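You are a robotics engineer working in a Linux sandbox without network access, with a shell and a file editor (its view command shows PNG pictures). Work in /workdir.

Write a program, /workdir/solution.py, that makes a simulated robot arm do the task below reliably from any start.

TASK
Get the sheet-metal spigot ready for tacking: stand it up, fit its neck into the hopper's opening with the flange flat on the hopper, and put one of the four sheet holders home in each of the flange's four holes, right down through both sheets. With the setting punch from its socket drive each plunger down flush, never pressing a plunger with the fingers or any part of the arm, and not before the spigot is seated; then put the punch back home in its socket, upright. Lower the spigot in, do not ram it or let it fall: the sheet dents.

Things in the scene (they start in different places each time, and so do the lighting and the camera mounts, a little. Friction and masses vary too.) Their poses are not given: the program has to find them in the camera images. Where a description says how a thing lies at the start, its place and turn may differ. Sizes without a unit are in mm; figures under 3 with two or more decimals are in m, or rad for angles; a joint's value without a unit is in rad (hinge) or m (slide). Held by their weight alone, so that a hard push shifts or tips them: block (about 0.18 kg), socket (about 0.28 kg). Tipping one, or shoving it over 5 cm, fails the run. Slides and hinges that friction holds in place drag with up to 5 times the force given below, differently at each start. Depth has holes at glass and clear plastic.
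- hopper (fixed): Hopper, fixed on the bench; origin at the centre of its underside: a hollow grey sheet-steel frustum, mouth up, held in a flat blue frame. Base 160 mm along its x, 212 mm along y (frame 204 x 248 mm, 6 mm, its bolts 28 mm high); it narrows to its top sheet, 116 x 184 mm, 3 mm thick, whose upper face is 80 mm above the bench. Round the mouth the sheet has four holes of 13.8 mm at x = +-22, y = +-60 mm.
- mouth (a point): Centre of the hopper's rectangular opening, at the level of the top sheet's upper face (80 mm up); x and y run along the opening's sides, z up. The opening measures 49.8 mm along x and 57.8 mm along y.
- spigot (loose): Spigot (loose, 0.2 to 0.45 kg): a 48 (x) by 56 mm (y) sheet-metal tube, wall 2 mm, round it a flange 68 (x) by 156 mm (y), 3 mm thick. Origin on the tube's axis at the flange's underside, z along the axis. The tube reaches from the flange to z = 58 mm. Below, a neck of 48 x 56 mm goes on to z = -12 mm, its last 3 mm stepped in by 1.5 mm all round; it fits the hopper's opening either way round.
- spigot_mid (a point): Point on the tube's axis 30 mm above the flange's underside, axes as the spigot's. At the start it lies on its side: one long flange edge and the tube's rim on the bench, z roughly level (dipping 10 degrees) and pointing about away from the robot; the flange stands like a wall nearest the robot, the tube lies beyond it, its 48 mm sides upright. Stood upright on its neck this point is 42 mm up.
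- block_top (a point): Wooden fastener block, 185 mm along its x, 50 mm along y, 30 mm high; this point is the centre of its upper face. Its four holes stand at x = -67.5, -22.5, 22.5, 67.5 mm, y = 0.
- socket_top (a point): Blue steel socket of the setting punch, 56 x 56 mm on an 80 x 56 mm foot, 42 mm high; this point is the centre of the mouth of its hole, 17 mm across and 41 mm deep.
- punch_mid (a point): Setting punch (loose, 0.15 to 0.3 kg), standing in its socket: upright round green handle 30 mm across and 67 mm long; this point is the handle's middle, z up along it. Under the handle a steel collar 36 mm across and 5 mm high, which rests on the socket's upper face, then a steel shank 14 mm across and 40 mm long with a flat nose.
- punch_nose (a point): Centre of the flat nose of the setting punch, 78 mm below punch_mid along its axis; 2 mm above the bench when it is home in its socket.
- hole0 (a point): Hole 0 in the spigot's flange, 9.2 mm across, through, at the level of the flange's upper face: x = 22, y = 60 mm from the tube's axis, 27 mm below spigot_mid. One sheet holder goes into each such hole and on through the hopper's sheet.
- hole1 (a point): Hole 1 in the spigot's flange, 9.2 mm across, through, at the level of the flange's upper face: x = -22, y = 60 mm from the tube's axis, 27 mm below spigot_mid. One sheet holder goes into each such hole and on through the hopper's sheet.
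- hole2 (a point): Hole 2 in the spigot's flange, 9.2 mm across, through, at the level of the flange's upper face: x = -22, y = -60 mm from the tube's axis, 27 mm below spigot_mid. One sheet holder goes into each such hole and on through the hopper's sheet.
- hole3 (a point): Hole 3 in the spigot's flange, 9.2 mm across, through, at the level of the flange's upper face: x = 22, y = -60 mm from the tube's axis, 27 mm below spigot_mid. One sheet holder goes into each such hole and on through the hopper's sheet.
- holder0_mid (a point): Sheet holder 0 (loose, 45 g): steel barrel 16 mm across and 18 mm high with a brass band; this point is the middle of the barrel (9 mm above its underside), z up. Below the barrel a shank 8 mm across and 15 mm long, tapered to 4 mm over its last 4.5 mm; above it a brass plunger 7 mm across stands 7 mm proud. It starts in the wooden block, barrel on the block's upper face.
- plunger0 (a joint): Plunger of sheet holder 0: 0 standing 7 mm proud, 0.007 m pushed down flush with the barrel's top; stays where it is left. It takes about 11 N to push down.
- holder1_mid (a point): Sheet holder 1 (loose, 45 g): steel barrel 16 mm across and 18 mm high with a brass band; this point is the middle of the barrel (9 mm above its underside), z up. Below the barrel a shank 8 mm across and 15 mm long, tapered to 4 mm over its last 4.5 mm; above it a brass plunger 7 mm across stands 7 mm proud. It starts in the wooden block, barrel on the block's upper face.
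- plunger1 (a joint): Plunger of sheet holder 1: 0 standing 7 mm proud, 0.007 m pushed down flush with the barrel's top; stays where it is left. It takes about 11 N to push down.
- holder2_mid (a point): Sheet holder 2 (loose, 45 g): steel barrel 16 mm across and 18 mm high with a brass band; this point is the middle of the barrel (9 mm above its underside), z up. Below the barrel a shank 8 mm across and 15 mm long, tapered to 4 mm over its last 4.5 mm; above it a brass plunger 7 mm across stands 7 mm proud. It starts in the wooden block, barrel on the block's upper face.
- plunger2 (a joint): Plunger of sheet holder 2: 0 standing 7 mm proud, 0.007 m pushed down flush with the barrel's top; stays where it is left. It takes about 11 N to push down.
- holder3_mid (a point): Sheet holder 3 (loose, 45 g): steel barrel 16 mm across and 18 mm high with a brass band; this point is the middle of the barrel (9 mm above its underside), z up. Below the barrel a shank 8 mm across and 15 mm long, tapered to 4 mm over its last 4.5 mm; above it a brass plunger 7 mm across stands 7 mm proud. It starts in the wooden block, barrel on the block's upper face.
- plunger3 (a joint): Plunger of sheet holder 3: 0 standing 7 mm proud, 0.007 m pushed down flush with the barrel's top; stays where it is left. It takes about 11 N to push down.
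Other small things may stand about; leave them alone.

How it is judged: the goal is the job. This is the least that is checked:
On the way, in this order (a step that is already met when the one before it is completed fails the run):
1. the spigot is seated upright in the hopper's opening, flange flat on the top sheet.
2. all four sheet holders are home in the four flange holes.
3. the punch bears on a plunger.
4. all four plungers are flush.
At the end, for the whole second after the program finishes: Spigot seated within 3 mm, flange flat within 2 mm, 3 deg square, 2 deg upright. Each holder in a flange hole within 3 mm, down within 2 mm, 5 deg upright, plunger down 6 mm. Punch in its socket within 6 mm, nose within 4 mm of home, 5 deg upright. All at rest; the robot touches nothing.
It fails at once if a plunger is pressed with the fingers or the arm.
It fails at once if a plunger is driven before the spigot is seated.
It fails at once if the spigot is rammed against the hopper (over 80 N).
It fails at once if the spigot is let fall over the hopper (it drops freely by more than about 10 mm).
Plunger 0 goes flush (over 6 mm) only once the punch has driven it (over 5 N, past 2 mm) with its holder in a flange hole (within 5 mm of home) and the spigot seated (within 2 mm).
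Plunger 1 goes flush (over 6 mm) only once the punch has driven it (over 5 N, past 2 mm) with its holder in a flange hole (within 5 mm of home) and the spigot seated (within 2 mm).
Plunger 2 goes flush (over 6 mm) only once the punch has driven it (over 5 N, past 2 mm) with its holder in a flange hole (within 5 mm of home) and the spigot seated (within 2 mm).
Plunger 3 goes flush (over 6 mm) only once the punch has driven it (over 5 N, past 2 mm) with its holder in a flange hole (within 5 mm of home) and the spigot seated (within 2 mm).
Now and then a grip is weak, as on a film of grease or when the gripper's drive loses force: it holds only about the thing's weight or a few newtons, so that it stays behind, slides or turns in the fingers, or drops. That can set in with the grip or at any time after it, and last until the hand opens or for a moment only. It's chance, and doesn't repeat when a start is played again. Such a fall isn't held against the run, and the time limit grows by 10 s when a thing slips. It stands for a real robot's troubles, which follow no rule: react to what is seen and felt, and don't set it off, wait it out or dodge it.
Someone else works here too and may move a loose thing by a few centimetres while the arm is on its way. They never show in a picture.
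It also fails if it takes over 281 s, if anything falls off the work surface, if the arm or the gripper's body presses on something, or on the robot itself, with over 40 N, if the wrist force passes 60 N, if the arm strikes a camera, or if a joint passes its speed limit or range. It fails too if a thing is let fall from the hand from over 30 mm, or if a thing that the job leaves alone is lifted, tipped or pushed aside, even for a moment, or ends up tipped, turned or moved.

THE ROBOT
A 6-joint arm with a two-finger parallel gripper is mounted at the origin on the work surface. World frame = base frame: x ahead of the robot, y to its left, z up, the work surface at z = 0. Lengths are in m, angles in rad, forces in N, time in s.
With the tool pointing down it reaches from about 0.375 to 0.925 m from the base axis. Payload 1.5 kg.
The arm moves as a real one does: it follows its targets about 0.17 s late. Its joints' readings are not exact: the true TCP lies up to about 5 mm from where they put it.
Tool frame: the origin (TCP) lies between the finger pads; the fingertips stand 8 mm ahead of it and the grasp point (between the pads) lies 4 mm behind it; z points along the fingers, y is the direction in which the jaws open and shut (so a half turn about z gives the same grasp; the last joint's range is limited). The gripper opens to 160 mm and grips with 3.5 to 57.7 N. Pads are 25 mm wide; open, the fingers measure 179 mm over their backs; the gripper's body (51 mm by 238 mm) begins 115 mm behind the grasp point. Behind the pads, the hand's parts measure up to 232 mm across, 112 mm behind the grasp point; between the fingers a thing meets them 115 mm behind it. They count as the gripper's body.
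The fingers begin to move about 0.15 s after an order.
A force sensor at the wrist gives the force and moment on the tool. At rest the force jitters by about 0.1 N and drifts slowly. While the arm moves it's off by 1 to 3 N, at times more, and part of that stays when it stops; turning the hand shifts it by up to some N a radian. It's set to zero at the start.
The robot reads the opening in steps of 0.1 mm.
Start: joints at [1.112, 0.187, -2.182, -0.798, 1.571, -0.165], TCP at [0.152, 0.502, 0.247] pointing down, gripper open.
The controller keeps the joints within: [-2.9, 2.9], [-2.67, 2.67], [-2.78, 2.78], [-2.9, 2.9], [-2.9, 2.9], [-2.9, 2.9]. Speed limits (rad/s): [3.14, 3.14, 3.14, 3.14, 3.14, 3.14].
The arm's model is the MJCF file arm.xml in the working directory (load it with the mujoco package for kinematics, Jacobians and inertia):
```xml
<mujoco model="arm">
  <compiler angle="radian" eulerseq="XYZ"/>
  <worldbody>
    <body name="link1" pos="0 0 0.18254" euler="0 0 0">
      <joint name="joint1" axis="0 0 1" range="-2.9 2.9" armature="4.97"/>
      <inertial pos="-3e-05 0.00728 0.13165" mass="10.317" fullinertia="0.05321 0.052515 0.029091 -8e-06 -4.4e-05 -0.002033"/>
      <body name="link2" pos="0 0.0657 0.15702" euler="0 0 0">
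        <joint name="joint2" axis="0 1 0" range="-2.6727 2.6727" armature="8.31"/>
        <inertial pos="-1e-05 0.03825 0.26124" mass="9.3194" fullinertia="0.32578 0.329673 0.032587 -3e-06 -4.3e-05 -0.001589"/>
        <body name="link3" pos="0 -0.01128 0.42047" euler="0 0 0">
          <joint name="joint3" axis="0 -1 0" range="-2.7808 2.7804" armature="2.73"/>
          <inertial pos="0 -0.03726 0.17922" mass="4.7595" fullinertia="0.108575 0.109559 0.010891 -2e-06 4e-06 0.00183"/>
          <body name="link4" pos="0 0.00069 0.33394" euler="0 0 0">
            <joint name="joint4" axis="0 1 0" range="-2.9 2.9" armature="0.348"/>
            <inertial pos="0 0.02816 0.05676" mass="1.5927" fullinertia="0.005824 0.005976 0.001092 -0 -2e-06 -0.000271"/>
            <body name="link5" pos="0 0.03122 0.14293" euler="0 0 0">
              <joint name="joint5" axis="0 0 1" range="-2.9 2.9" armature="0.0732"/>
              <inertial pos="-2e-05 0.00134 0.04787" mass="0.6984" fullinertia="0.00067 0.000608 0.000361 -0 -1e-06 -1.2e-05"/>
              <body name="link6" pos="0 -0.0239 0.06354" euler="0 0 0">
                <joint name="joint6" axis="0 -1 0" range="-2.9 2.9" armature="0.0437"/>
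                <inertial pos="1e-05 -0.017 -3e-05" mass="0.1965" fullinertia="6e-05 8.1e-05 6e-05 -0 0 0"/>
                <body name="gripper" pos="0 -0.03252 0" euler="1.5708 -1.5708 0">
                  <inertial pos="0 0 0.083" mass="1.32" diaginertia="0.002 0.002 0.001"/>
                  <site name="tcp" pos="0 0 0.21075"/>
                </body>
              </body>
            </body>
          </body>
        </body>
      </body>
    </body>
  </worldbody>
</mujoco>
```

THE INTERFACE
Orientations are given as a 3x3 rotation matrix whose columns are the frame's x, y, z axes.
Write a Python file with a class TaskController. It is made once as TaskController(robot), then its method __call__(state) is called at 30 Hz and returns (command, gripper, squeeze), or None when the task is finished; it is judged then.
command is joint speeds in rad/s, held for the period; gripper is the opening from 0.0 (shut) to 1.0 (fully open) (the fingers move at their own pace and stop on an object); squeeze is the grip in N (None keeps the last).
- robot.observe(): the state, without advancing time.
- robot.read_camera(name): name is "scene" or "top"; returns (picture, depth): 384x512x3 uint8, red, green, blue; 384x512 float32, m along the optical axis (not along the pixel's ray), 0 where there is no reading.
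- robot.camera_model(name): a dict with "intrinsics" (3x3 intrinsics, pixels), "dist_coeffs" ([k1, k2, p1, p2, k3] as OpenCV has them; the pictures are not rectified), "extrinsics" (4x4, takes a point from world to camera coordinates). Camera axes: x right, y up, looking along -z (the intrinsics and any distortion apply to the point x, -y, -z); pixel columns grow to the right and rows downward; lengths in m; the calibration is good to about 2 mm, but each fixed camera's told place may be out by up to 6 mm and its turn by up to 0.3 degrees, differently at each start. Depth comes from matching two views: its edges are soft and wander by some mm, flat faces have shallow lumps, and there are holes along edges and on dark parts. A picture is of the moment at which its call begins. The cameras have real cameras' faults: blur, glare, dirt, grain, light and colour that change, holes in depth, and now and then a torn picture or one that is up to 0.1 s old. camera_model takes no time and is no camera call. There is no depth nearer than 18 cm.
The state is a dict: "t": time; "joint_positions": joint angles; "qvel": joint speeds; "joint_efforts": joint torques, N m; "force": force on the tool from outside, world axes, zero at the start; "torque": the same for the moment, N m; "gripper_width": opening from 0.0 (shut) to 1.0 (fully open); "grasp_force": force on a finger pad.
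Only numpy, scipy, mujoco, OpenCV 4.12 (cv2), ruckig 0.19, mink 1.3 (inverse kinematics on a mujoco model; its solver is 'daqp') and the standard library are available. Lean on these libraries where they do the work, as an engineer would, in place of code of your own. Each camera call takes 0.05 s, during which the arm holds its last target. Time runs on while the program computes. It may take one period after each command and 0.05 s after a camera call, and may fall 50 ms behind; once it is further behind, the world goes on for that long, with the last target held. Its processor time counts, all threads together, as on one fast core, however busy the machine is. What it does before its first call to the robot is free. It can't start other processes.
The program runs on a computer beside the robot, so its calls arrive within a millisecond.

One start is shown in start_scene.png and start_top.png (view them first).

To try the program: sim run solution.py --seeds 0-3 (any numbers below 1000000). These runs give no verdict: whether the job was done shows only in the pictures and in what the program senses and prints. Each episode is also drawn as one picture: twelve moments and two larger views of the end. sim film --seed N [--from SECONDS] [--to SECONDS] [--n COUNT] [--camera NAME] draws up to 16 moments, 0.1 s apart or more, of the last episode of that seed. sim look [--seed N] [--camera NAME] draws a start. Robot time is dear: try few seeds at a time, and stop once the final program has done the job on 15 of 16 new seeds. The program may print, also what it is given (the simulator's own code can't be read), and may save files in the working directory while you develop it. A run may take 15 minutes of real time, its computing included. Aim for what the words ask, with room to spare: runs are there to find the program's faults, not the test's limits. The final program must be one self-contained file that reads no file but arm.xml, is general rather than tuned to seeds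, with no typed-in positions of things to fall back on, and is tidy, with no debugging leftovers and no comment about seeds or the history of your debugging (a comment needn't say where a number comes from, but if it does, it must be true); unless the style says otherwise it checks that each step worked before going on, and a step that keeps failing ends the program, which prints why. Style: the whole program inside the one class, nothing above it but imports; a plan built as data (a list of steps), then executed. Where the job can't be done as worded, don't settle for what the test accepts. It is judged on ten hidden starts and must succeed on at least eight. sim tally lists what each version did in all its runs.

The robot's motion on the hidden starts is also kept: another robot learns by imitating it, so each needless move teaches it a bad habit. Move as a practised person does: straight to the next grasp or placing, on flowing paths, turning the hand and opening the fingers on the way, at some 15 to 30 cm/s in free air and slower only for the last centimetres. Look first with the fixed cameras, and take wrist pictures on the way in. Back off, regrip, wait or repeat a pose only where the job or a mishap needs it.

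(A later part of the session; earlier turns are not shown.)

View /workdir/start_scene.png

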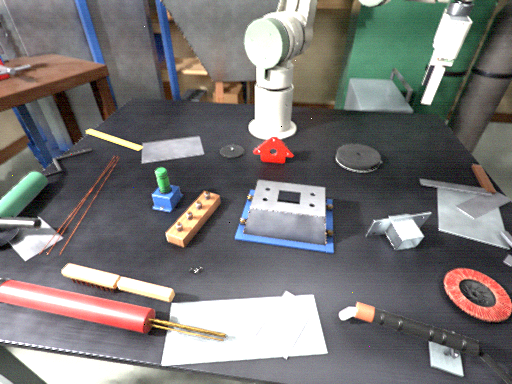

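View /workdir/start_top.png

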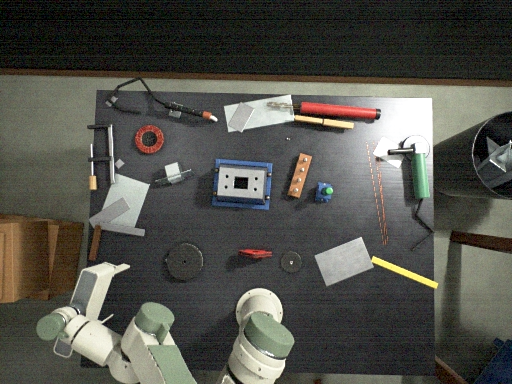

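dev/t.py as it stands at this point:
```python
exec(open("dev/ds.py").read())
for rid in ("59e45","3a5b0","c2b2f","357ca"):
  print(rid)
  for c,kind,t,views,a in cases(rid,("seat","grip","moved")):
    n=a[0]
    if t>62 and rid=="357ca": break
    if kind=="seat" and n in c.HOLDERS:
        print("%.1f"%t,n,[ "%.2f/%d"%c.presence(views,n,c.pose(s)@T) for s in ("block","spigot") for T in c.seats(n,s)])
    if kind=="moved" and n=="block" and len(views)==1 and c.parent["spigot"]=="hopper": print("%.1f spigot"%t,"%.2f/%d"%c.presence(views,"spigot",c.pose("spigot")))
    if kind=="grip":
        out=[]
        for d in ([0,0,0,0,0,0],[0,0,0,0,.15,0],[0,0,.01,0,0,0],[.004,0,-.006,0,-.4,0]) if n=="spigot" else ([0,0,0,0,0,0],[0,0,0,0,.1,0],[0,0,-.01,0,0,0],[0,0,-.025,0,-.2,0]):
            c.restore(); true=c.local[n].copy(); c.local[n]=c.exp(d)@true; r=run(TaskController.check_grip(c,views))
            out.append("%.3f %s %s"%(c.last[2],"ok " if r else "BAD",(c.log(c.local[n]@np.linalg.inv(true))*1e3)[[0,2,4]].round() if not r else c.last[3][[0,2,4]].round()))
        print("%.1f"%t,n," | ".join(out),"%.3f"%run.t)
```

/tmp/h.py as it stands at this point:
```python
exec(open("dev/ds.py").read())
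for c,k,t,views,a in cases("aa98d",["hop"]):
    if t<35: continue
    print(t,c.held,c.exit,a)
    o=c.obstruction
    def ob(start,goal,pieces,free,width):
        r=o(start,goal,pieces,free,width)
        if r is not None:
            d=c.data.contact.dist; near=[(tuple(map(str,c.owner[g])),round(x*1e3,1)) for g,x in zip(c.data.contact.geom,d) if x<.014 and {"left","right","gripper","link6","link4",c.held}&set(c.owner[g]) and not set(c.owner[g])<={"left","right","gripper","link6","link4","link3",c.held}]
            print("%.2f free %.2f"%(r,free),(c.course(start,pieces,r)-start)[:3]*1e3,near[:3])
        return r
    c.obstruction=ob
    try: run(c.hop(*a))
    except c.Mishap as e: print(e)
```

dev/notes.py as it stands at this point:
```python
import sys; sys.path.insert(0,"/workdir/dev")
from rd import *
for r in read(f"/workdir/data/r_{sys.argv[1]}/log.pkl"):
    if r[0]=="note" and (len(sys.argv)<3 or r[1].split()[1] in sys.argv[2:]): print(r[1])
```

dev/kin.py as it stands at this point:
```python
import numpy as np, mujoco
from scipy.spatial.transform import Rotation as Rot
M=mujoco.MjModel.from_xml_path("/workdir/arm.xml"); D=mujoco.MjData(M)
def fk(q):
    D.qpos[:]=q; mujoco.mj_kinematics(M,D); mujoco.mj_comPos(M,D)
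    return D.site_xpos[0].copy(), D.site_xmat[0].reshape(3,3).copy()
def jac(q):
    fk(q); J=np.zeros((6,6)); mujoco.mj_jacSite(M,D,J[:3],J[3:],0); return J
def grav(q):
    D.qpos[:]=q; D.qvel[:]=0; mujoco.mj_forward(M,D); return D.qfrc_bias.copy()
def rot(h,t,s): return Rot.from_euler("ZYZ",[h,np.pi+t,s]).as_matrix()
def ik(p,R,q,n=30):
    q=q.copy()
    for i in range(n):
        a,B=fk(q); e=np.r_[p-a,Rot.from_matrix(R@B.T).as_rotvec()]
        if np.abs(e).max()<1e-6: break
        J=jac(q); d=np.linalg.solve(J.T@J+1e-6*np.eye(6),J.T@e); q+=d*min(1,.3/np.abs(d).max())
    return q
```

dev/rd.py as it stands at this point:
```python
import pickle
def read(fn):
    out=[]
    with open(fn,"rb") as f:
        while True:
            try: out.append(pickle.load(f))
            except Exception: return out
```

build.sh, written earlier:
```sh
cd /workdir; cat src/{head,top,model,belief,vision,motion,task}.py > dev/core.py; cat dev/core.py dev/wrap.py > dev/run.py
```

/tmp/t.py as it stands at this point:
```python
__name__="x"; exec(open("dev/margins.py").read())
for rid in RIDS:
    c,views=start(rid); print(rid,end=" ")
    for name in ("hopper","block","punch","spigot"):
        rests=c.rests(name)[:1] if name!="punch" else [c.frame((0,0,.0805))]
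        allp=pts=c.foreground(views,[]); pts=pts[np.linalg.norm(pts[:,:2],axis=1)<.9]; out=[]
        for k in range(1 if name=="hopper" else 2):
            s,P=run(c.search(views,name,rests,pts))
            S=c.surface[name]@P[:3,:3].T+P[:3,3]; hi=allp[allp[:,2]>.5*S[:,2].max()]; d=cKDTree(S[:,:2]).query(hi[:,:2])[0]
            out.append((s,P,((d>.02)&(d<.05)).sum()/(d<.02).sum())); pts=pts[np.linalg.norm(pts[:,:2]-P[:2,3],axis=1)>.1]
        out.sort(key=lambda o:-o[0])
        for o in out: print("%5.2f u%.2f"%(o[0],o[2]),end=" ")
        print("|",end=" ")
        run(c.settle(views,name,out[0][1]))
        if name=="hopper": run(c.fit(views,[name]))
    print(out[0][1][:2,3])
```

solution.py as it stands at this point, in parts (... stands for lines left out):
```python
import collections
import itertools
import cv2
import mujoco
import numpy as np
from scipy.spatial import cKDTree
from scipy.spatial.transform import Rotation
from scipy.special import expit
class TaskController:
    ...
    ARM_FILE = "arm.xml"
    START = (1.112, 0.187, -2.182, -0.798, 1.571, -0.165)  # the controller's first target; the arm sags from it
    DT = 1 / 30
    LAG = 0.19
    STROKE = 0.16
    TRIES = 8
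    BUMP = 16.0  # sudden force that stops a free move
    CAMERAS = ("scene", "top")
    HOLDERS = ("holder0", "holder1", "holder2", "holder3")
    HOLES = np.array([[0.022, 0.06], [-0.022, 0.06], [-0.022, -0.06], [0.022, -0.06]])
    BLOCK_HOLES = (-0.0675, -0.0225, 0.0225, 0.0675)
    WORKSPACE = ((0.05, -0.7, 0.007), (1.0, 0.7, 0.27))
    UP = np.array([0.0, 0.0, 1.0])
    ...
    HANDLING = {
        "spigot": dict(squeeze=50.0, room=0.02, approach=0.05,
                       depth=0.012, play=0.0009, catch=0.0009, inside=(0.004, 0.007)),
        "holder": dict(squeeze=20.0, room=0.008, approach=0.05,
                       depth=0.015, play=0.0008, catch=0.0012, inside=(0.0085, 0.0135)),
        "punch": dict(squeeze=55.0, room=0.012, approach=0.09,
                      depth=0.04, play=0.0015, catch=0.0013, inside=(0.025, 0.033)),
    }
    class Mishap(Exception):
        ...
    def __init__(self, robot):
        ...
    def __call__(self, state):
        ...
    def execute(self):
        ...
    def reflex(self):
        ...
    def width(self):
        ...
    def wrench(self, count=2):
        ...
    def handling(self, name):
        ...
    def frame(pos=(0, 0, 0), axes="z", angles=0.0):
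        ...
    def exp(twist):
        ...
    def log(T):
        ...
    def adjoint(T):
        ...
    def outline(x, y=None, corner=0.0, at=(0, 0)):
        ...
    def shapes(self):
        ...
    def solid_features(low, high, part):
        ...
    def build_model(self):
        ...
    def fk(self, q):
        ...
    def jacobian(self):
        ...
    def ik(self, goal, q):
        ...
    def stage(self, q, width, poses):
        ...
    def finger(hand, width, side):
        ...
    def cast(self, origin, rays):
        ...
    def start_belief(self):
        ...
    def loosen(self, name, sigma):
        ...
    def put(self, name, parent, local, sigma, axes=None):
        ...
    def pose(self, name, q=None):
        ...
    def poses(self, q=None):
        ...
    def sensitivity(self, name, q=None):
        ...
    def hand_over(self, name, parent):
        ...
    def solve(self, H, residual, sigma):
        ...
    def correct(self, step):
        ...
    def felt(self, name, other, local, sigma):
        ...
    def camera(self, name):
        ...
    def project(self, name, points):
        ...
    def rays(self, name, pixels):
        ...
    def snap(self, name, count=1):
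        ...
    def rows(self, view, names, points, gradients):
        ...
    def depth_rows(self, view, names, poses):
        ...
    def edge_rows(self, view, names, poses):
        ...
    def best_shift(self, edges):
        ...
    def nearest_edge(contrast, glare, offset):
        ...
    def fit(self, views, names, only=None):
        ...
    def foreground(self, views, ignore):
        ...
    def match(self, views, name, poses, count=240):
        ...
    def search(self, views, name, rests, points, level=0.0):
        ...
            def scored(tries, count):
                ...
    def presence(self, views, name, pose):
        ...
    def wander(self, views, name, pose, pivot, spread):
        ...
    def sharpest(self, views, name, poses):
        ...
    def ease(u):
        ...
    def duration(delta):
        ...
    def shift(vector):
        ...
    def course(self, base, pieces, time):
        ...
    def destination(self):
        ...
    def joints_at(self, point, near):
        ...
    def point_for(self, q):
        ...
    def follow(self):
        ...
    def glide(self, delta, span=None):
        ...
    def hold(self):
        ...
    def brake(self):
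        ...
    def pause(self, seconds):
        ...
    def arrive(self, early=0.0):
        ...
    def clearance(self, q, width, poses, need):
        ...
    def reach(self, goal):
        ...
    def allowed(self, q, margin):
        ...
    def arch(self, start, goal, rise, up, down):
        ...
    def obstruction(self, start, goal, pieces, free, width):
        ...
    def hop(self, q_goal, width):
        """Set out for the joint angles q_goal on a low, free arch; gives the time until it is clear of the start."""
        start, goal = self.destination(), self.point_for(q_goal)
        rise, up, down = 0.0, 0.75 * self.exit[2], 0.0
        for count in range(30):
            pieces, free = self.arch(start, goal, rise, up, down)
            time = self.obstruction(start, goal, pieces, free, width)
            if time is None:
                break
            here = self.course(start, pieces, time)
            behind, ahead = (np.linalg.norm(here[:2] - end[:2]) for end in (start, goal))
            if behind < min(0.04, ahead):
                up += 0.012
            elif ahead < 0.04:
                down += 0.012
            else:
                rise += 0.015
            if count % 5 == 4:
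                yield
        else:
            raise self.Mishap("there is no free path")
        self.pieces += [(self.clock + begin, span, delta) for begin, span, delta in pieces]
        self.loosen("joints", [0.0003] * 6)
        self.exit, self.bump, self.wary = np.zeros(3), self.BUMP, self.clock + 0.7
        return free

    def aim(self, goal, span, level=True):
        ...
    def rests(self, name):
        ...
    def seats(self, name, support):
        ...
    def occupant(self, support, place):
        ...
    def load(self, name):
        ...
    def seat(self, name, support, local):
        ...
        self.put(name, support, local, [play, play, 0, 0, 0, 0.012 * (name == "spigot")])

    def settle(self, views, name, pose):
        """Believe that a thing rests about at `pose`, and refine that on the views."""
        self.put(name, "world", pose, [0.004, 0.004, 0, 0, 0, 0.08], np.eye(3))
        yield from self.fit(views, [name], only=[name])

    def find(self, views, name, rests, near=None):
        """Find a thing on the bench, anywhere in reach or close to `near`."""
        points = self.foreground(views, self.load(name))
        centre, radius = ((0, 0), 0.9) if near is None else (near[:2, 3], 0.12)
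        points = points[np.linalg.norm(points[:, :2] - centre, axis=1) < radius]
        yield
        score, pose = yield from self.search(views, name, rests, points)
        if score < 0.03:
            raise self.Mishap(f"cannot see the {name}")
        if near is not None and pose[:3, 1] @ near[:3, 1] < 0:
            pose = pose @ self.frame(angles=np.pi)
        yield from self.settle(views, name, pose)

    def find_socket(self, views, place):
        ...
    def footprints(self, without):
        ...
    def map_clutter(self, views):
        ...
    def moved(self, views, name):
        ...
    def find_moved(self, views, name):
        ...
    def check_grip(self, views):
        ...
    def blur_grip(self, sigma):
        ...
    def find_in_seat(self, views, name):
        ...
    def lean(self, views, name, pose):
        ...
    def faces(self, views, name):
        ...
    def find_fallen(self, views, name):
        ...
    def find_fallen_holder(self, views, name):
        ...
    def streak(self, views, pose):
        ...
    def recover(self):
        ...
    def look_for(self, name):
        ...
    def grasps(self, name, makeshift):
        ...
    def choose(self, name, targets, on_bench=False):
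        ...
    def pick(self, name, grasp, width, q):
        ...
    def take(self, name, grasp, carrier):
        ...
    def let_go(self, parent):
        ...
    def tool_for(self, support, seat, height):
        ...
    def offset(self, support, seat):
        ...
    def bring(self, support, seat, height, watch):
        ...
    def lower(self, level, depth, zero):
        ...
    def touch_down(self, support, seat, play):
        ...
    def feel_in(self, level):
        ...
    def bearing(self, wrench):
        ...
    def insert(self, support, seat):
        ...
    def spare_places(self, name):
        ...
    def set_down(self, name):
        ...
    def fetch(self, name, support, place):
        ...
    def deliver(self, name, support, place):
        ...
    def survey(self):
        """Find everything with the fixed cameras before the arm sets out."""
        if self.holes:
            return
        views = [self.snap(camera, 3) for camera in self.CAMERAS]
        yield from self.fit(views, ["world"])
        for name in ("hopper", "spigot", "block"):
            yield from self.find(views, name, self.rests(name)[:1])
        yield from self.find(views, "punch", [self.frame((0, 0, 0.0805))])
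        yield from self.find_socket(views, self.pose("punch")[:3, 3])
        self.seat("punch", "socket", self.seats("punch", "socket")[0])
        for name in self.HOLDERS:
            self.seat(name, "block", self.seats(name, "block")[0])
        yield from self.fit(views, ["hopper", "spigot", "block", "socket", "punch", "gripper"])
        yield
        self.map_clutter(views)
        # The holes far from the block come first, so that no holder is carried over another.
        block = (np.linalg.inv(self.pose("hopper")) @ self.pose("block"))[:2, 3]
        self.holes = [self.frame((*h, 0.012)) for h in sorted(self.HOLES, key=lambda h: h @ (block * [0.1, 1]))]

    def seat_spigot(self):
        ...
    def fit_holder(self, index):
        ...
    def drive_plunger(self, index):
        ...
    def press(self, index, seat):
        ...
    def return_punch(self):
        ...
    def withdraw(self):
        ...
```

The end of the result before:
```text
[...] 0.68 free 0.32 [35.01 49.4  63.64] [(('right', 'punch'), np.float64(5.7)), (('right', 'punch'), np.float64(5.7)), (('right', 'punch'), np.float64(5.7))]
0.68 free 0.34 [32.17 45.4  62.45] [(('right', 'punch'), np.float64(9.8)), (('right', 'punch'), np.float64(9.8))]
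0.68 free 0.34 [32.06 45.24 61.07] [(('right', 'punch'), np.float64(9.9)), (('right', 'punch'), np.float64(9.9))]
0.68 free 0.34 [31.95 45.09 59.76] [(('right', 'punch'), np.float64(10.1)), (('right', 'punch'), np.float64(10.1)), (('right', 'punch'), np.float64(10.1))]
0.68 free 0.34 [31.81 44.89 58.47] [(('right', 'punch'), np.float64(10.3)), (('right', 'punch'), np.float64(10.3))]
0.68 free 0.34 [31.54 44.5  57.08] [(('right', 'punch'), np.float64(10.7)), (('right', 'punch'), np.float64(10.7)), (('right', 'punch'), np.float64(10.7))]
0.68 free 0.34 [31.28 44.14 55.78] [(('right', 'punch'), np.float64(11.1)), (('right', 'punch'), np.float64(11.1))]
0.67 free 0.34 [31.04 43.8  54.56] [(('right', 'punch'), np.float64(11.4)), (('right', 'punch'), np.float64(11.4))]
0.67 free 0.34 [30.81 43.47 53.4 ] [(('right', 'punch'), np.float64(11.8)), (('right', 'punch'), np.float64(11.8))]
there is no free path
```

```bash
cd /workdir && cp dev/core.py /tmp/core_old.py; python - <<'E'
exec(open("dev/ed.py").read())
between("motion","            if behind < min(0.04, ahead):","            if count % 5 == 4:",'''            # Close to an end, or still on the slope of a high arch, it helps more to make that end steeper.
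            climbing, sinking = time < pieces[1][0] + 0.8 * pieces[1][1], time > pieces[-1][0] + 0.2 * pieces[-1][1]
            if behind < ahead and (behind < 0.04 or (climbing and rise > 0.04)):
                up += 0.012
            elif ahead < 0.04 or (ahead < behind and sinking and rise > 0.04):
                down += 0.012
            else:
                rise += 0.015
''')
between("find","    def find(self","        if near is not None and pose",'''    def excess(self, name, pose, points):
        """How much tall matter lies close around a thing at `pose`, as a share of what lies on it."""
        surface = self.surface[name] @ pose[:3, :3].T + pose[:3, 3]
        gap = cKDTree(surface[:, :2]).query(points[points[:, 2] > surface[:, 2].max() / 2, :2])[0]
        return np.sum((gap > 0.02) & (gap < 0.05)) / (np.sum(gap < 0.02) + 1)

    def find(self, views, name, rests, near=None):
        """Find a thing on the bench, anywhere in reach or close to `near`; a part of something bigger will not do."""
        points = self.foreground(views, self.load(name))
        centre, radius = ((0, 0), 0.9) if near is None else (near[:2, 3], 0.12)
        untried, found = points[np.linalg.norm(points[:, :2] - centre, axis=1) < radius], [(-1.0, None)]
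        yield
        for _ in range(3):
            score, pose = yield from self.search(views, name, rests, untried)
            if pose is None:
                break
            found.append((score - 0.25 * self.excess(name, pose, points) * (near is None), pose))
            if found[-1][0] > 0.09 or near is not None:
                break
            untried = untried[np.linalg.norm(untried[:, :2] - pose[:2, 3], axis=1) > 0.1]
        score, pose = max(found, key=lambda f: f[0])
        self.note("find", name, score, len(found))
        if score < 0.03:
            raise self.Mishap(f"cannot see the {name}")
''')
sub("task","""        for name in ("hopper", "spigot", "block"):
            yield from self.find(views, name, self.rests(name)[:1])
""","""        yield from self.find(views, "hopper", self.rests("hopper"))
        yield from self.fit(views, ["hopper"], only=["hopper", *self.CAMERAS])  # brings the two views into line
        for name in ("spigot", "block"):
            yield from self.find(views, name, self.rests(name)[:1])
""")
E
bash dev/build.sh; cat > /tmp/t.py <<'E'
__name__="x"; exec(open("dev/margins.py").read())
old={}; exec(open("/tmp/core_old.py").read(),old)
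for rid in RIDS:
    f=Fake(rid); c=C(f); r=next(r for r in f.L if r[0]=="dump"); f.ids=list(range(6)); notes=[]
    c.note=lambda *a:notes.append(a); run(c.survey())
    print(rid,*["%.2f/%d"%(n[2],n[3]-1) for n in notes if n[0]=="find"],c.pose("spigot")[:2,3],"%.2fs"%run.t,end="  ")
    c.seat("spigot","hopper",c.frame((0,0,.08))); res={}
    for ver in ("old","new"):
        c2=c; keep=copy.deepcopy((c.local,c.parent,c.cov)); out=[]
        hop=(lambda *a:old["TaskController"].hop(c,*a)) if ver=="old" else c.hop
        def go(q,w):
            notes.clear()
            try: run(hop(q,w)); n=notes[-1]; out.append((n[1],n[2],n[5][-2]+n[5][-1]))
            except c.Mishap: out.append((99,0,0))
            c.pieces=[]; c.base=c.point_for(q); c.target=c.q=q-c.joint_error
        def at(q): c.base=c.point_for(q); c.target=c.q=q-c.joint_error
        at(c.reach(c.frame(c.pose("hopper")[:3,3]+[0,0,.2],"yz",[np.pi,np.pi])) if 0 else np.array([0,.6,-1.9,-.93,1.57,0])); c.exit=np.zeros(3)
        for i in range(5):
            n=min([h for h in c.HOLDERS if c.parent[h]=="block"],key=lambda h:np.linalg.norm(c.pose(h)[:2,3]-c.pose("hopper")[:2,3])) if i<4 else "punch"
            place=c.holes[i] if i<4 else c.frame(c.UP*.0875)@c.holes[0]
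            lie=np.linalg.inv(c.pose("spigot"))@c.pose(n); seat=place@c.frame(angles=np.arctan2(lie[1,0],lie[0,0]))
            g,w,q,_=run(c.choose(n,[c.pose("spigot")@seat])); H=c.handling(n)
            go(c.ik(c.pose(n)@g@c.frame((0,0,-H["approach"])),q),w+2*H["room"]); at(q); c.state=dict(c.state,gripper_width=w/.16)
            c.take(n,g,c.parent[n]); go(c.reach(c.tool_for("spigot",seat,.039 if i<4 else .029)),w)
            if i<4:
                at(c.reach(c.tool_for("spigot",seat,0))); c.held=None; c.seat(n,"spigot",place); c.exit=c.UP*.04; c.state=dict(c.state,gripper_width=(w+.014)/.16)
        c.held=None; c.local,c.parent,c.cov=keep; o=np.array(out)
        print(ver,"max it %d rise %.0f time %.1f"%(o[:,0].max(),o[:,1].max()*1e3,o[:,2].sum()),end=" | ")
    print()
E
python /tmp/t.py; python /tmp/h.py | tail -12
```

```text
03975 0.29/1 0.13/1 0.27/1 0.24/1 [0.43 0.38] 1.83s  old max it 7 rise 90 time 18.7 | new max it 5 rise 60 time 18.7 | 
09cdb 0.30/1 0.13/1 0.23/1 0.21/1 [0.52 0.25] 1.98s  old max it 7 rise 90 time 19.7 | new max it 5 rise 60 time 19.6 | 
2012e 0.29/1 0.15/1 0.26/1 0.18/1 [0.44 0.29] 1.73s  old max it 5 rise 60 time 23.5 | new max it 5 rise 60 time 23.5 | 
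2705b 0.31/1 0.12/1 0.30/1 0.23/1 [0.52 0.38] 1.71s  old max it 6 rise 75 time 20.4 | new max it 5 rise 60 time 20.4 | 
357ca 0.32/1 0.17/1 0.25/1 0.16/1 [0.46 0.33] 1.51s  old max it 5 rise 60 time 21.3 | new max it 5 rise 60 time 21.3 | 
38c91 0.32/1 0.14/1 0.25/1 0.21/1 [0.53 0.36] 1.88s  old max it 6 rise 75 time 20.0 | new max it 5 rise 60 time 20.0 | 
3a5b0 0.30/1 0.15/1 0.21/1 0.24/1 [0.52 0.22] 1.57s  old max it 5 rise 60 time 25.1 | new max it 5 rise 60 time 25.1 | 
3f921 0.27/1 0.13/1 0.25/1 0.22/1 [0.39 0.35] 1.29s  old max it 5 rise 60 time 24.1 | new max it 5 rise 60 time 24.0 | 
4a4a8 0.28/1 0.14/1 0.28/1 0.22/1 [0.52 0.32] 1.04s  old max it 6 rise 75 time 20.5 | new max it 5 rise 60 time 20.5 | 
54efa 0.28/1 0.15/1 0.20/1 0.22/1 [0.35 0.31] 1.27s  old max it 6 rise 75 time 19.5 | new max it 5 rise 60 time 19.6 | 
7436d 0.23/1 0.13/1 0.21/1 0.21/1 [0.37 0.3 ] 1.29s  old max it 6 rise 75 time 21.4 | new max it 5 rise 60 time 21.3 | 
81465 0.27/1 0.18/1 0.26/1 0.24/1 [0.53 0.32] 1.29s  old max it 7 rise 90 time 18.5 | new max it 5 rise 60 time 18.4 | 
8ccef 0.29/1 0.11/1 0.26/1 0.20/1 [0.41 0.38] 1.13s  old max it 6 rise 75 time 20.0 | new max it 5 rise 60 time 20.0 | 
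a8ead 0.31/1 0.18/1 0.27/1 0.24/1 [0.38 0.22] 1.13s  old max it 7 rise 90 time 19.1 | new max it 5 rise 60 time 19.1 | 
aa98d 0.28/1 0.14/1 0.24/1 0.20/1 [0.52 0.35] 1.89s  old max it 99 rise 60 time 19.3 | new max it 5 rise 60 time 21.3 | 
aeab2 0.29/1 0.18/1 0.26/1 0.22/1 [0.5  0.44] 1.26s  old max it 6 rise 75 time 19.8 | new max it 5 rise 60 time 19.8 | 
b59ec 0.30/1 0.14/1 0.26/1 0.21/1 [0.38 0.23] 1.41s  old max it 5 rise 60 time 23.7 | new max it 5 rise 60 time 23.7 | 
c1aad 0.24/1 0.18/1 0.26/1 0.23/1 [0.49 0.4 ] 1.27s  old max it 5 rise 60 time 24.0 | new max it 5 rise 60 time 24.0 | 
c2b2f 0.29/1 0.12/1 0.27/1 0.21/1 [0.49 0.24] 1.26s  old max it 4 rise 60 time 26.4 | new max it 4 rise 60 time 26.4 | 
c8465 0.29/1 0.14/1 0.24/1 0.21/1 [0.54 0.34] 1.27s  old max it 6 rise 75 time 19.2 | new max it 5 rise 60 time 19.2 | 
d9e06 0.25/1 0.15/1 0.22/1 0.22/1 [0.44 0.2 ] 1.26s  old max it 7 rise 90 time 19.5 | new max it 5 rise 60 time 19.5 | 
e9fc8 0.30/1 0.16/1 0.27/1 0.22/1 [0.48 0.3 ] 1.25s  old max it 5 rise 60 time 24.6 | new max it 5 rise 60 time 24.6 | 
35.7083 holder3 [0.   0.   0.03] (array([-0.23,  0.61, -1.99, -1.02,  1.57, -0.21]), 0.01463165791447862)
0.67 free 0.32 [33.   46.57 52.48] [(('right', 'punch'), np.float64(8.6)), (('right', 'punch'), np.float64(8.6))]
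0.67 free 0.32 [33.04 46.63 75.81] [(('right', 'punch'), np.float64(8.6)), (('right', 'punch'), np.float64(8.6))]
0.67 free 0.32 [32.84 46.34 80.94] [(('right', 'punch'), np.float64(8.9)), (('right', 'punch'), np.float64(8.9))]
0.67 free 0.32 [32.56 45.94 82.72] [(('right', 'punch'), np.float64(9.5))]
```

```bash
cd /workdir && mkdir -p data/keep && mv data/r_* data/keep/ && echo '{"max":0.4}' > dev/cfg.txt; sim run dev/run.py --seeds 200-229 | grep -c "id "; cat > dev/plan.py <<'E'
__name__="x"; exec(open("dev/margins.py").read())
ims=[]
for rid in RIDS:
    f=Fake(rid); c=C(f); f.ids=list(range(6)); notes=[]
    c.note=lambda *a:notes.append(a); run(c.survey())
    print(rid,*["%.2f/%d"%(n[2],n[3]-1) for n in notes if n[0]=="find"],"sp",c.pose("spigot")[:2,3],end="  ")
    out=[]
    def go(q,w):
        notes.clear()
        try: run(c.hop(q,w)); n=notes[-1]; out.append(n[1])
        except c.Mishap: out.append(99)
        c.pieces=[]; at(q)
    def at(q): c.base=c.point_for(q); c.target=c.q=q-c.joint_error
    def wide(w): c.state=dict(c.state,gripper_width=w/.16)
    def carry(n,ch,sup,seat,h,rel=True):
        g,w,q,_=ch; H=c.handling(n)
        go(c.ik(c.pose(n)@g@c.frame((0,0,-H["approach"])),q),w+2*H["room"]); at(q); wide(w)
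        c.take(n,g,c.parent[n] if c.parent[n]!="world" else n); go(c.reach(c.tool_for(sup,seat,h+.02)),w)
        if rel: at(c.reach(c.tool_for(sup,seat,0))); c.held=None; c.put(n,sup,seat,[0]*6); c.exit=c.UP*.04; wide(w+.014)
    try:
        n="spigot"; seats=[c.frame((0,0,.08),"z",a) for a in (0,np.pi)]
        for k in range(3):
            ch=run(c.choose(n,[c.pose("hopper")@s for s in seats]))
            if ch: break
            for i,tg in enumerate(c.spare_places(n)):
                ch=run(c.choose(n,tg,True))
                if ch: break
            print("UL"[i],end=""); carry(n,ch,"world",tg[ch[3]],.006)
        print("D%d"%round(np.degrees(np.arccos(np.clip(-ch[0][2,2],-1,1)))),end=" "); carry(n,ch,"hopper",seats[ch[3]],.016); c.seat("spigot","hopper",seats[0])
        for i in range(5):
            n=min([h for h in c.HOLDERS if c.parent[h]=="block"],key=lambda h:np.linalg.norm(c.pose(h)[:2,3]-c.pose("hopper")[:2,3])) if i<4 else "punch"
            place=c.holes[i] if i<4 else c.frame(c.UP*.0875)@c.holes[0]
            lie=np.linalg.inv(c.pose("spigot"))@c.pose(n); seat=place@c.frame(angles=np.arctan2(lie[1,0],lie[0,0]))
            ch=run(c.choose(n,[c.pose("spigot")@seat]))
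            if not ch:
                print("turn",end=" "); ss=[place@c.frame(angles=a) for a in np.arange(12)*np.pi/6]; ch=run(c.choose(n,[c.pose("spigot")@s for s in ss])); seat=ss[ch[3]]
            carry(n,ch,"spigot",seat,.019 if i<4 else .009,i<4)
        for j in (1,3,2):
            seat=c.frame(c.UP*.0875)@c.holes[j]@c.frame(angles=np.arctan2(seat[1,0],seat[0,0]))
            if not run(c.choose(n,[c.pose("spigot")@seat])): print("punchturn",end=" ")
            c.exit=c.UP*.014; go(c.reach(c.tool_for("spigot",seat,.029)),.029); at(c.reach(c.tool_for("spigot",seat,0)))
        print("hops",max(out))
    except Exception as e: print("FAIL",n,repr(e))
E
python dev/plan.py
```

```text
30
0646e 0.30/1 0.12/1 0.28/1 0.22/1 sp [0.34 0.37]  D55 hops 5
08bb6 0.29/1 0.16/1 0.26/1 0.21/1 sp [0.46 0.32]  UD0 hops 5
0d7f9 0.30/1 0.13/1 0.25/1 0.19/1 sp [0.44 0.31]  D60 hops 5
11783 0.29/1 0.16/1 0.26/1 0.18/1 sp [0.43 0.32]  UD0 hops 4
14655 0.26/1 0.15/1 0.25/1 0.20/1 sp [0.47 0.32]  UD0 hops 5
1d57b 0.24/1 0.15/1 0.24/1 0.21/1 sp [0.47 0.38]  D60 hops 5
1dd7e 0.31/1 0.14/1 0.21/1 0.25/1 sp [0.45 0.34]  D40 hops 5
3325e 0.31/1 0.14/1 0.25/1 0.21/1 sp [0.47 0.38]  D60 hops 5
3528d 0.24/1 0.18/1 0.27/1 0.20/1 sp [0.54 0.41]  UD0 hops 5
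3a9a8 0.32/1 0.14/1 0.28/1 0.22/1 sp [0.42 0.38]  D60 hops 5
45d76 0.33/1 0.16/1 0.27/1 0.22/1 sp [0.43 0.42]  UD0 hops 5
46450 0.34/1 0.19/1 0.27/1 0.20/1 sp [0.54 0.34]  UD0 hops 4
46b86 0.31/1 0.14/1 0.24/1 0.22/1 sp [0.41 0.23]  UD0 hops 5
4d4be 0.31/1 0.16/1 0.21/1 0.20/1 sp [0.4  0.33]  D45 hops 5
5ac3d 0.27/1 0.12/1 0.23/1 0.23/1 sp [0.55 0.34]  D50 hops 5
5fe24 0.30/1 0.14/1 0.26/1 0.19/1 sp [0.41 0.34]  D35 hops 5
6d04b 0.29/1 0.17/1 0.29/1 0.20/1 sp [0.58 0.37]  UD0 hops 5
7325d 0.30/1 0.15/1 0.27/1 0.23/1 sp [0.51 0.27]  D45 hops 5
89122 0.26/1 0.17/1 0.22/1 0.22/1 sp [0.47 0.26]  UD0 hops 5
89302 0.29/1 0.15/1 0.25/1 0.21/1 sp [0.49 0.34]  D45 hops 5
89956 0.29/1 0.16/1 0.22/1 0.21/1 sp [0.46 0.3 ]  UD0 hops 5
97b84 0.27/1 0.16/1 0.25/1 0.24/1 sp [0.41 0.35]  D45 hops 5
a507b 0.29/1 0.16/1 0.26/1 0.22/1 sp [0.55 0.31]  UD0 hops 5
a5d2c 0.30/1 0.16/1 0.26/1 0.21/1 sp [0.52 0.28]  UD0 hops 5
ae722 0.31/1 0.11/1 0.27/1 0.20/1 sp [0.5  0.36]  D60 hops 5
c6ab4 0.31/1 0.15/1 0.25/1 0.22/1 sp [0.44 0.33]  D45 hops 5
cfe32 0.29/1 0.16/1 0.23/1 0.18/1 sp [0.48 0.26]  UD0 hops 5
d355f 0.32/1 0.15/1 0.21/1 0.21/1 sp [0.39 0.41]  UD0 hops 6
ea108 0.24/1 0.14/1 0.23/1 0.18/1 sp [0.47 0.39]  UD0 hops 5
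fabb1 0.23/1 0.10/1 0.27/1 0.23/1 sp [0.42 0.29]  D40 hops 5
```

```bash
cd /workdir && awk 'length>120' solution.py; grep -c "note(" solution.py; md5sum solution.py; sim run solution.py --seeds 105-106 | grep -v "^  printed"; sim run solution.py --seeds 300-307 | grep -v "^  printed"
```

```text
0
f5b0a9af42a1acf3b3cb561010c623a5  solution.py
seed 105: ran (77.78 s, 1.57 s of it while the program computed)
  peaks (forces smoothed over 0.04 s; joint_speed as a share of its limit): {'wrist_N': 20.04, 'joint_speed': 0.57}; upsets: ['spigot was moved 29 mm at 2.6 s']
    3.6 s: the spigot has been moved
    4.3 s, seat the spigot: cannot see the spigot
    Done in 76.5 s.
seed 106: ran (84.73 s, 1.27 s of it while the program computed)
  peaks (forces smoothed over 0.04 s; joint_speed as a share of its limit): {'wrist_N': 18.25, 'joint_speed': 0.48}
    Done in 83.4 s.
seed 105 drawn, picture: /workdir/pics/film_87_105.png
seed 106 drawn, picture: /workdir/pics/film_87_106.png
2 run
seed 300: ran (78.41 s, 2.19 s of it while the program computed)
  peaks (forces smoothed over 0.04 s; joint_speed as a share of its limit): {'wrist_N': 20.0, 'joint_speed': 0.58}; upsets: ['spigot was moved 15 mm at 3.4 s']
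    4.6 s: the spigot has been moved
    Done in 77.1 s.
seed 301: ran (73.79 s, 1.38 s of it while the program computed)
  peaks (forces smoothed over 0.04 s; joint_speed as a share of its limit): {'wrist_N': 18.53, 'joint_speed': 0.46}; upsets: ['spigot was moved 23 mm at 3.0 s']
    4.3 s: the spigot has been moved
    Done in 72.5 s.
seed 302: ran (76.73 s, 1.82 s of it while the program computed)
  peaks (forces smoothed over 0.04 s; joint_speed as a share of its limit): {'wrist_N': 19.65, 'joint_speed': 0.61}; upsets: ['spigot was moved 35 mm at 3.4 s']
    4.7 s: the spigot has been moved
    Done in 75.4 s.
seed 303: ran (72.36 s, 1.31 s of it while the program computed)
  peaks (forces smoothed over 0.04 s; joint_speed as a share of its limit): {'wrist_N': 18.44, 'joint_speed': 0.57}
    Done in 71.1 s.
seed 304: ran (97.08 s, 1.5 s of it while the program computed)
  peaks (forces smoothed over 0.04 s; joint_speed as a share of its limit): {'wrist_N': 19.77, 'joint_speed': 0.52}
    26.5 s, seat the spigot: the spigot will not go in
    Done in 95.8 s.
seed 305: ran (75.1 s, 1.52 s of it while the program computed)
  peaks (forces smoothed over 0.04 s; joint_speed as a share of its limit): {'wrist_N': 18.37, 'joint_speed': 0.56}; upsets: ['spigot was moved 32 mm at 2.4 s']
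    3.8 s: the spigot has been moved
    Done in 73.8 s.
seed 306: ran (78.98 s, 1.49 s of it while the program computed)
  peaks (forces smoothed over 0.04 s; joint_speed as a share of its limit): {'wrist_N': 20.74, 'joint_speed': 0.6}; upsets: ['spigot was moved 31 mm at 2.5 s']
    4.3 s: the spigot has been moved
    5.0 s, seat the spigot: cannot see the spigot
    Done in 77.7 s.
seed 307: ran (74.61 s, 1.19 s of it while the program computed)
  peaks (forces smoothed over 0.04 s; joint_speed as a share of its limit): {'wrist_N': 18.78, 'joint_speed': 0.56}
    Done in 73.3 s.
seed 300 drawn, picture: /workdir/pics/film_95_300.png
seed 301 drawn, picture: /workdir/pics/film_95_301.png
seed 302 drawn, picture: /workdir/pics/film_95_302.png
seed 303 drawn, picture: /workdir/pics/film_95_303.png
seed 304 drawn, picture: /workdir/pics/film_95_304.png
seed 305 drawn, picture: /workdir/pics/film_95_305.png
seed 306 drawn, picture: /workdir/pics/film_95_306.png
seed 307 drawn, picture: /workdir/pics/film_95_307.png
8 run
```

```bash
cd /workdir && mkdir -p data/surveys && mv data/r_* data/surveys/ && mv data/keep/* data/; echo '{"max":17}' > dev/cfg.txt; sim run dev/run.py --seeds 304 | tee /tmp/o.txt| grep -v drawn; python dev/notes.py $(grep -o "id [0-9a-f]*" /tmp/o.txt | cut -c4-) | cut -c1-150; echo '{"max":5.5}' > dev/cfg.txt; sim run dev/run.py --seeds 105,306 | tee /tmp/o.txt| grep -v drawn; for i in $(grep -o "id [0-9a-f]*" /tmp/o.txt | cut -c4-); do python dev/notes.py $i find moved; done
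```

View /workdir/pics/film_95_304.png

```text
seed 304: ran (18.32 s, 0.29 s of it while the program computed)
  peaks (forces smoothed over 0.04 s; joint_speed as a share of its limit): {'wrist_N': 9.84, 'joint_speed': 0.47}
  printed:
    id 25df8
1 run
0.47 find hopper 0.257 2
0.70 find spigot 0.104 2
0.87 find block 0.246 2
1.03 find punch 0.198 2
1.47 hop 0 0.000 0.000 0.000 [0.   0.03 0.01 0.3  0.   1.47 0.8  1.47 1.66 0.71]
3.62 aim [-28.2   15.75 -38.23]
3.95 moved spigot 0.02253627 -0.0017287312
4.12 aim [-0.65  1.02 -0.45]
5.25 grip spigot 56.042 49.573
5.25 offset spigot [ 0.3  -0.43  1.    1.08 -0.14  0.18]
5.25 fetched spigot 60.000 [ 0.38  0.91 -1.57 -0.42  2.09 -2.39]
5.25 hop 3 0.045 0.018 0.000 [0.   0.49 0.2  0.9  0.16 1.5  0.97 1.5  1.81 0.75]
8.32 inhand spigot 0.016631234 [ -5.71  -0.    17.26  -0.   205.55  -0.  ]
8.39 aim [ 0.31 -0.04 -0.  ]
9.49 lower spigot 9.688 [-0.7   1.17 10.35]
9.49 side [0.34 0.92]
9.66 step [ 0.  -1.5]
10.43 lower spigot 9.681 [-1.43  0.63 10.56]
10.43 side [0.34 0.87]
10.59 step [ 0. -3.]
11.36 lower spigot 9.667 [-1.84  0.22 11.13]
11.36 side [0.28 0.84]
11.53 step [ 0.   -4.75]
12.32 lower spigot 9.690 [-1.42 -4.8   8.26]
12.32 side [0.57 1.2 ]
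12.49 step [ 0.  -6.5]
13.29 lower spigot 9.716 [-1.45 -6.5   8.17]
13.29 side [0.3  1.31]
13.46 step [ 0. -8.]
14.29 lower spigot 9.670 [-1.27 -7.32  8.23]
14.29 side [0.57 1.47]
14.46 step [-2.25 -8.  ]
15.03 lower spigot 11.747 [-3.84  0.31  8.53]
15.03 side [ 1.1  -0.45]
15.19 step [-4.25 -8.  ]
15.93 lower spigot 12.720 [1.19 0.71 6.55]
15.93 side [0.58 1.05]
16.09 step [-6.25 -8.  ]
16.79 lower spigot 12.846 [-1.04  0.9   7.73]
16.79 side [0.16 1.07]
16.96 step [-8. -8.]
seed 105: ran (6.83 s, 0.07 s of it while the program computed)
  peaks (forces smoothed over 0.04 s; joint_speed as a share of its limit): {'wrist_N': 1.93, 'joint_speed': 0.32}; upsets: ['spigot was moved 29 mm at 2.5 s']
  printed:
    id 7436d
    3.5 s: the spigot has been moved
    5.3 s: the spigot has been moved
seed 306: ran (6.83 s, 0.37 s of it while the program computed)
  peaks (forces smoothed over 0.04 s; joint_speed as a share of its limit): {'wrist_N': 1.46, 'joint_speed': 0.47}; upsets: ['spigot was moved 31 mm at 2.7 s']
  printed:
    id cb136
    4.5 s: the spigot has been moved
    5.2 s, seat the spigot: cannot see the spigot
2 run
0.47 find hopper 0.225 2
0.70 find spigot 0.129 2
0.87 find block 0.212 2
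1.03 find punch 0.205 2
3.50 moved spigot -0.10964625 0.03501932
4.20 find spigot 0.046 2
5.33 moved spigot 0.032252066 0.043307252
0.47 find hopper 0.291 2
0.70 find spigot 0.104 2
0.87 find block 0.243 2
1.03 find punch 0.230 2
4.47 moved spigot -0.055943448 0.009605432
5.17 find spigot 0.015 2
```

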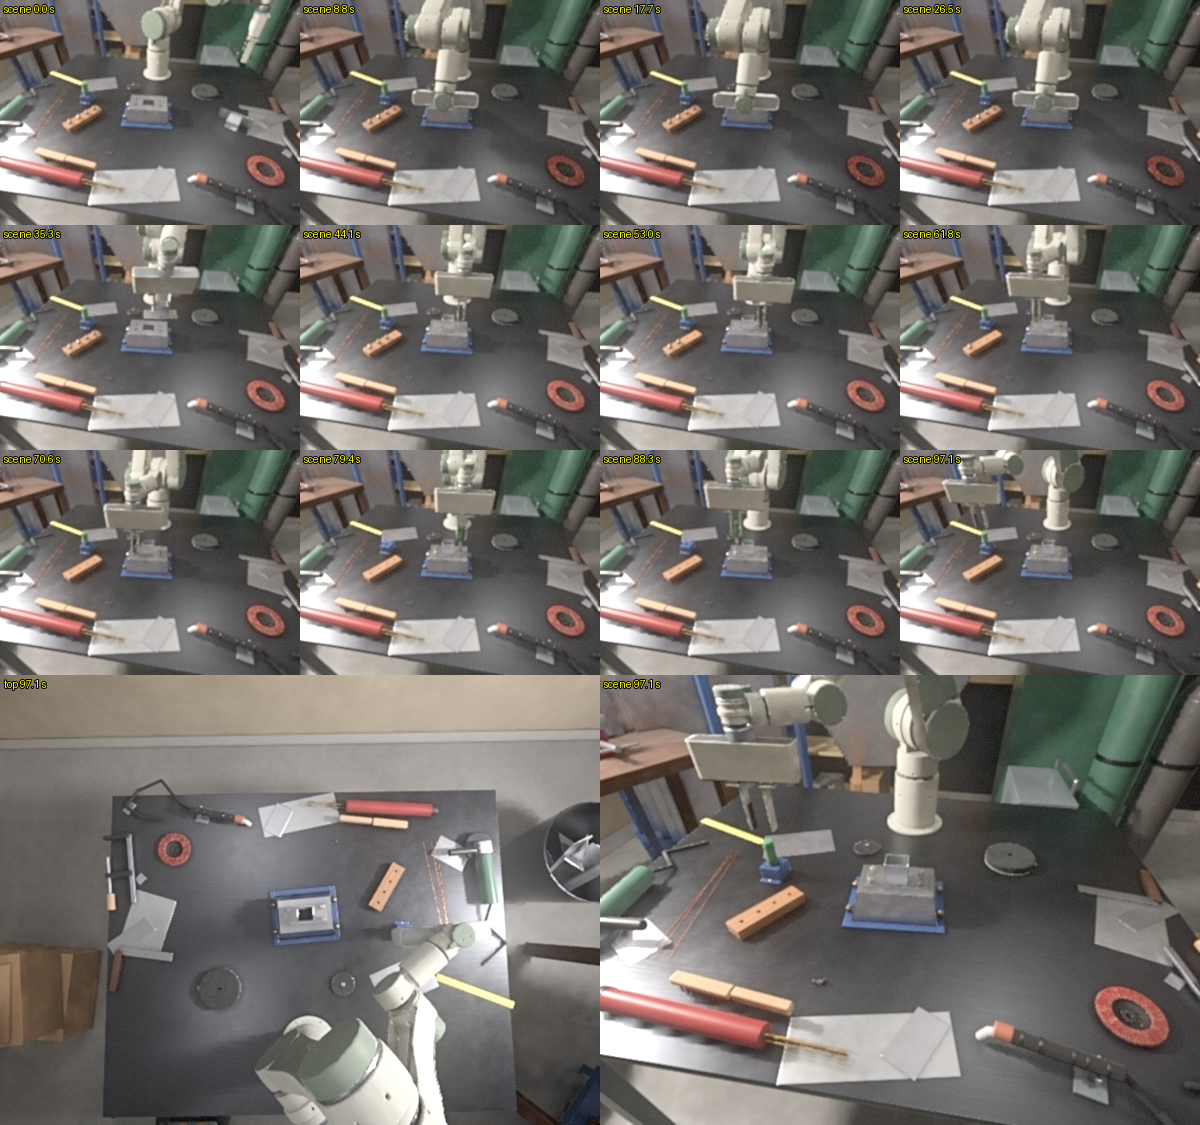

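```bash
cd /workdir && cat > /tmp/t.py <<'E'
import sys,glob; sys.path.insert(0,"dev")
from kin import *; from rd import *
np.set_printoptions(precision=3,suppress=True,linewidth=200)
# lever arm from changes of force and moment while pressing (vertical tool, nose 54.5 mm below the TCP)
res=[]
for d in sorted(glob.glob("data/r_*")):
    hist=[]
    for r in read(d+"/log.pkl"):
        if r[0]=="tick": hist.append(np.r_[r[1]["force"],r[1]["torque"]])
        if r[0]=="note" and r[1].split()[1]=="press" and 6.8<float(r[1].split()[2])<7.5:
            W=np.array(hist[-32:]); W=W[W[:,2]>W[:,2].min()+6]; 
            if len(W)>12: res.append(W-W.mean(0))
X=[];Y=[]
for W in res:
    P=np.eye(len(W))-np.outer(W[:,2],W[:,2])/(W[:,2]@W[:,2]); X.append(P@W[:,0]); Y.append(P@W[:,4])
X=np.concatenate(X);Y=np.concatenate(Y); print(len(res),X.std(),"lever",-(X@Y)/(X@X),-(Y@Y)/(X@Y),"minus .0545")
E
python /tmp/t.py; cat > dev/cop2.py <<'E'
exec(open("dev/ds.py").read())
for d in sorted(glob.glob("data/r_*")):
    rid=d[7:]; f=Fake(rid); c=C(f); hist=[]
    for r in f.L:
        if r[0]=="tick": hist.append(r[1])
        if r[0]=="dump" and r[1]=="fit":
            for k,v in copy.deepcopy(r[5]).items(): setattr(c,k,v)
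            i0=len(hist)+12; n=0
        if r[0]=="note" and r[1].split()[1]=="lower" and (r[1].split()[2]=="spigot" or "holder" in r[1] and -c.pose("gripper")[2,2]<.95) and n<3:
            name=r[1].split()[2]; n+=1
            W=np.array([np.r_[h["force"],h["torque"]] for h in hist])
            w=W[-2:].mean(0)-W[i0-5:i0].mean(0); c.q=np.array(hist[-1]["joint_positions"])
            hand=c.pose("gripper"); S=c.pose(name); p=S[:3,3]-S[:3,2]*(.009 if name=="spigot" else .024)
            if -hand[2,2]>.95 or w[2]<4: continue
            fw=hand[:2,2]/np.linalg.norm(hand[:2,2]); o=hand[:3,3]-.21*hand[:3,2]; m=w[3:]+np.cross(o-p,w[:3]); cop=np.array([-m[1],m[0]])/w[2]*1e3
            print(rid,r[1][:28],"Fz %.1f tilt %.0f"%(w[2],np.degrees(np.arccos(-hand[2,2]))),"cop fwd %.0f lat %.0f"%(cop@fw,cop@[-fw[1],fw[0]]))
E
python dev/cop2.py
```

```text
5 0.5332735739729363 lever 0.26015868475051707 0.29317225510011735 minus .0545
03975 20.22 lower spigot 7.522 [-5 Fz 9.3 tilt 35 cop fwd 24 lat -6
25df8 9.49 lower spigot 9.688 [-0. Fz 10.4 tilt 60 cop fwd 9 lat 24
25df8 10.43 lower spigot 9.681 [-1 Fz 10.6 tilt 60 cop fwd 9 lat 22
25df8 11.36 lower spigot 9.667 [-1 Fz 11.1 tilt 60 cop fwd 8 lat 21
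2705b 9.89 lower spigot 5.335 [0.5 Fz 7.1 tilt 65 cop fwd 22 lat 35
2705b 10.86 lower spigot 5.278 [0. Fz 8.9 tilt 65 cop fwd 40 lat 33
2705b 12.26 lower spigot -0.686 [  Fz 4.1 tilt 65 cop fwd 8 lat -73
357ca 11.48 lower spigot 1.380 [-1 Fz 5.9 tilt 55 cop fwd 21 lat -23
38c91 11.82 lower spigot 9.420 [ 0 Fz 7.5 tilt 65 cop fwd 48 lat -19
38c91 13.32 lower spigot 1.140 [-0 Fz 6.1 tilt 65 cop fwd -12 lat -68
4a4a8 9.93 lower spigot -1.513 [-0 Fz 5.7 tilt 70 cop fwd 8 lat -28
aa98d 10.17 lower spigot 8.075 [-0 Fz 7.4 tilt 55 cop fwd 24 lat 26
aa98d 11.03 lower spigot 8.141 [-1 Fz 8.3 tilt 55 cop fwd 14 lat 20
b59ec 11.51 lower spigot 8.703 [-0 Fz 6.5 tilt 21 cop fwd 20 lat 9
b59ec 12.61 lower spigot 5.634 [-1 Fz 13.4 tilt 20 cop fwd 18 lat 2
b59ec 14.11 lower spigot -0.979 [- Fz 4.7 tilt 20 cop fwd -31 lat 18
c2b2f 29.34 lower holder3 3.410 [- Fz 4.2 tilt 40 cop fwd 6 lat -4
drop2 57.51 lower holder3 11.762 [ Fz 4.9 tilt 40 cop fwd 12 lat -7
drop3 29.34 lower holder3 3.410 [- Fz 4.2 tilt 40 cop fwd 6 lat -4
e9fc8 9.74 lower spigot -1.802 [-0 Fz 6.1 tilt 70 cop fwd -1 lat -37
```

```bash
cd /workdir && cat > /tmp/s.py <<'E'
import numpy as np,cv2
from scipy.special import expit
places=np.moveaxis(np.mgrid[-32:33,-32:33],0,-1)/4
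def ep(rng,fl,c0,w,N):
    while True:
        e=rng.standard_t(5,2)*[1.4,1.0]; catch=rng.uniform(.7,1.05)
        if np.abs(e).max()>catch: break
    low=rng.choice([-1,1],2)*rng.uniform(.3,1,2); bias=rng.normal(size=2)*[.45,.2]
    odds,here=(1+np.square(places/[2.2,1.7]).sum(-1))**-2.5,np.zeros(2)
    for k in range(18):
        d=here+rng.normal(size=2)*.15-e; o=np.abs(d)>catch
        if not o.any(): return k
        side=np.where(o,np.sign(d),low)
        if o.all():
            i=rng.integers(2); side[i]=low[i]
        side=side*[.9,1.05]+bias+rng.normal(size=2)*.15
        oh=here-places; ch=expit((np.abs(oh)-1)/.12)
        if k<N: ch=ch*(fl+expit((side*np.sign(oh)-c0)/w))
        odds=odds*ch.max(-1); here=places.reshape(-1,2)[cv2.GaussianBlur(cv2.blur(odds,(7,7)),(5,5),1).argmax()]
    return 18
for p in [(.1,.75,.1,99),(1,0,1,0),(.15,.4,.25,99),(.15,.4,.25,3),(.1,.3,.25,99),(.2,.5,.2,99),(.2,.5,.2,4),(.3,.5,.2,99),(.15,.2,.2,99)]:
    rng=np.random.default_rng(0); r=np.array([ep(rng,*p) for _ in range(700)]); print(p,"mean %.2f  >4 %.3f >9 %.3f fail %.3f"%(r.mean(),(r>4).mean(),(r>9).mean(),(r==18).mean()))
E
python /tmp/s.py
```

```text
(0.1, 0.75, 0.1, 99) mean 4.13  >4 0.237 >9 0.139 fail 0.086
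(1, 0, 1, 0) mean 6.74  >4 0.463 >9 0.270 fail 0.160
(0.15, 0.4, 0.25, 99) mean 3.68  >4 0.207 >9 0.096 fail 0.037
(0.15, 0.4, 0.25, 3) mean 4.35  >4 0.220 >9 0.151 fail 0.099
(0.1, 0.3, 0.25, 99) mean 3.77  >4 0.231 >9 0.096 fail 0.041
(0.2, 0.5, 0.2, 99) mean 3.77  >4 0.230 >9 0.114 fail 0.041
(0.2, 0.5, 0.2, 4) mean 4.30  >4 0.229 >9 0.153 fail 0.083
(0.3, 0.5, 0.2, 99) mean 3.84  >4 0.217 >9 0.119 fail 0.051
(0.15, 0.2, 0.2, 99) mean 3.70  >4 0.220 >9 0.091 fail 0.040
```

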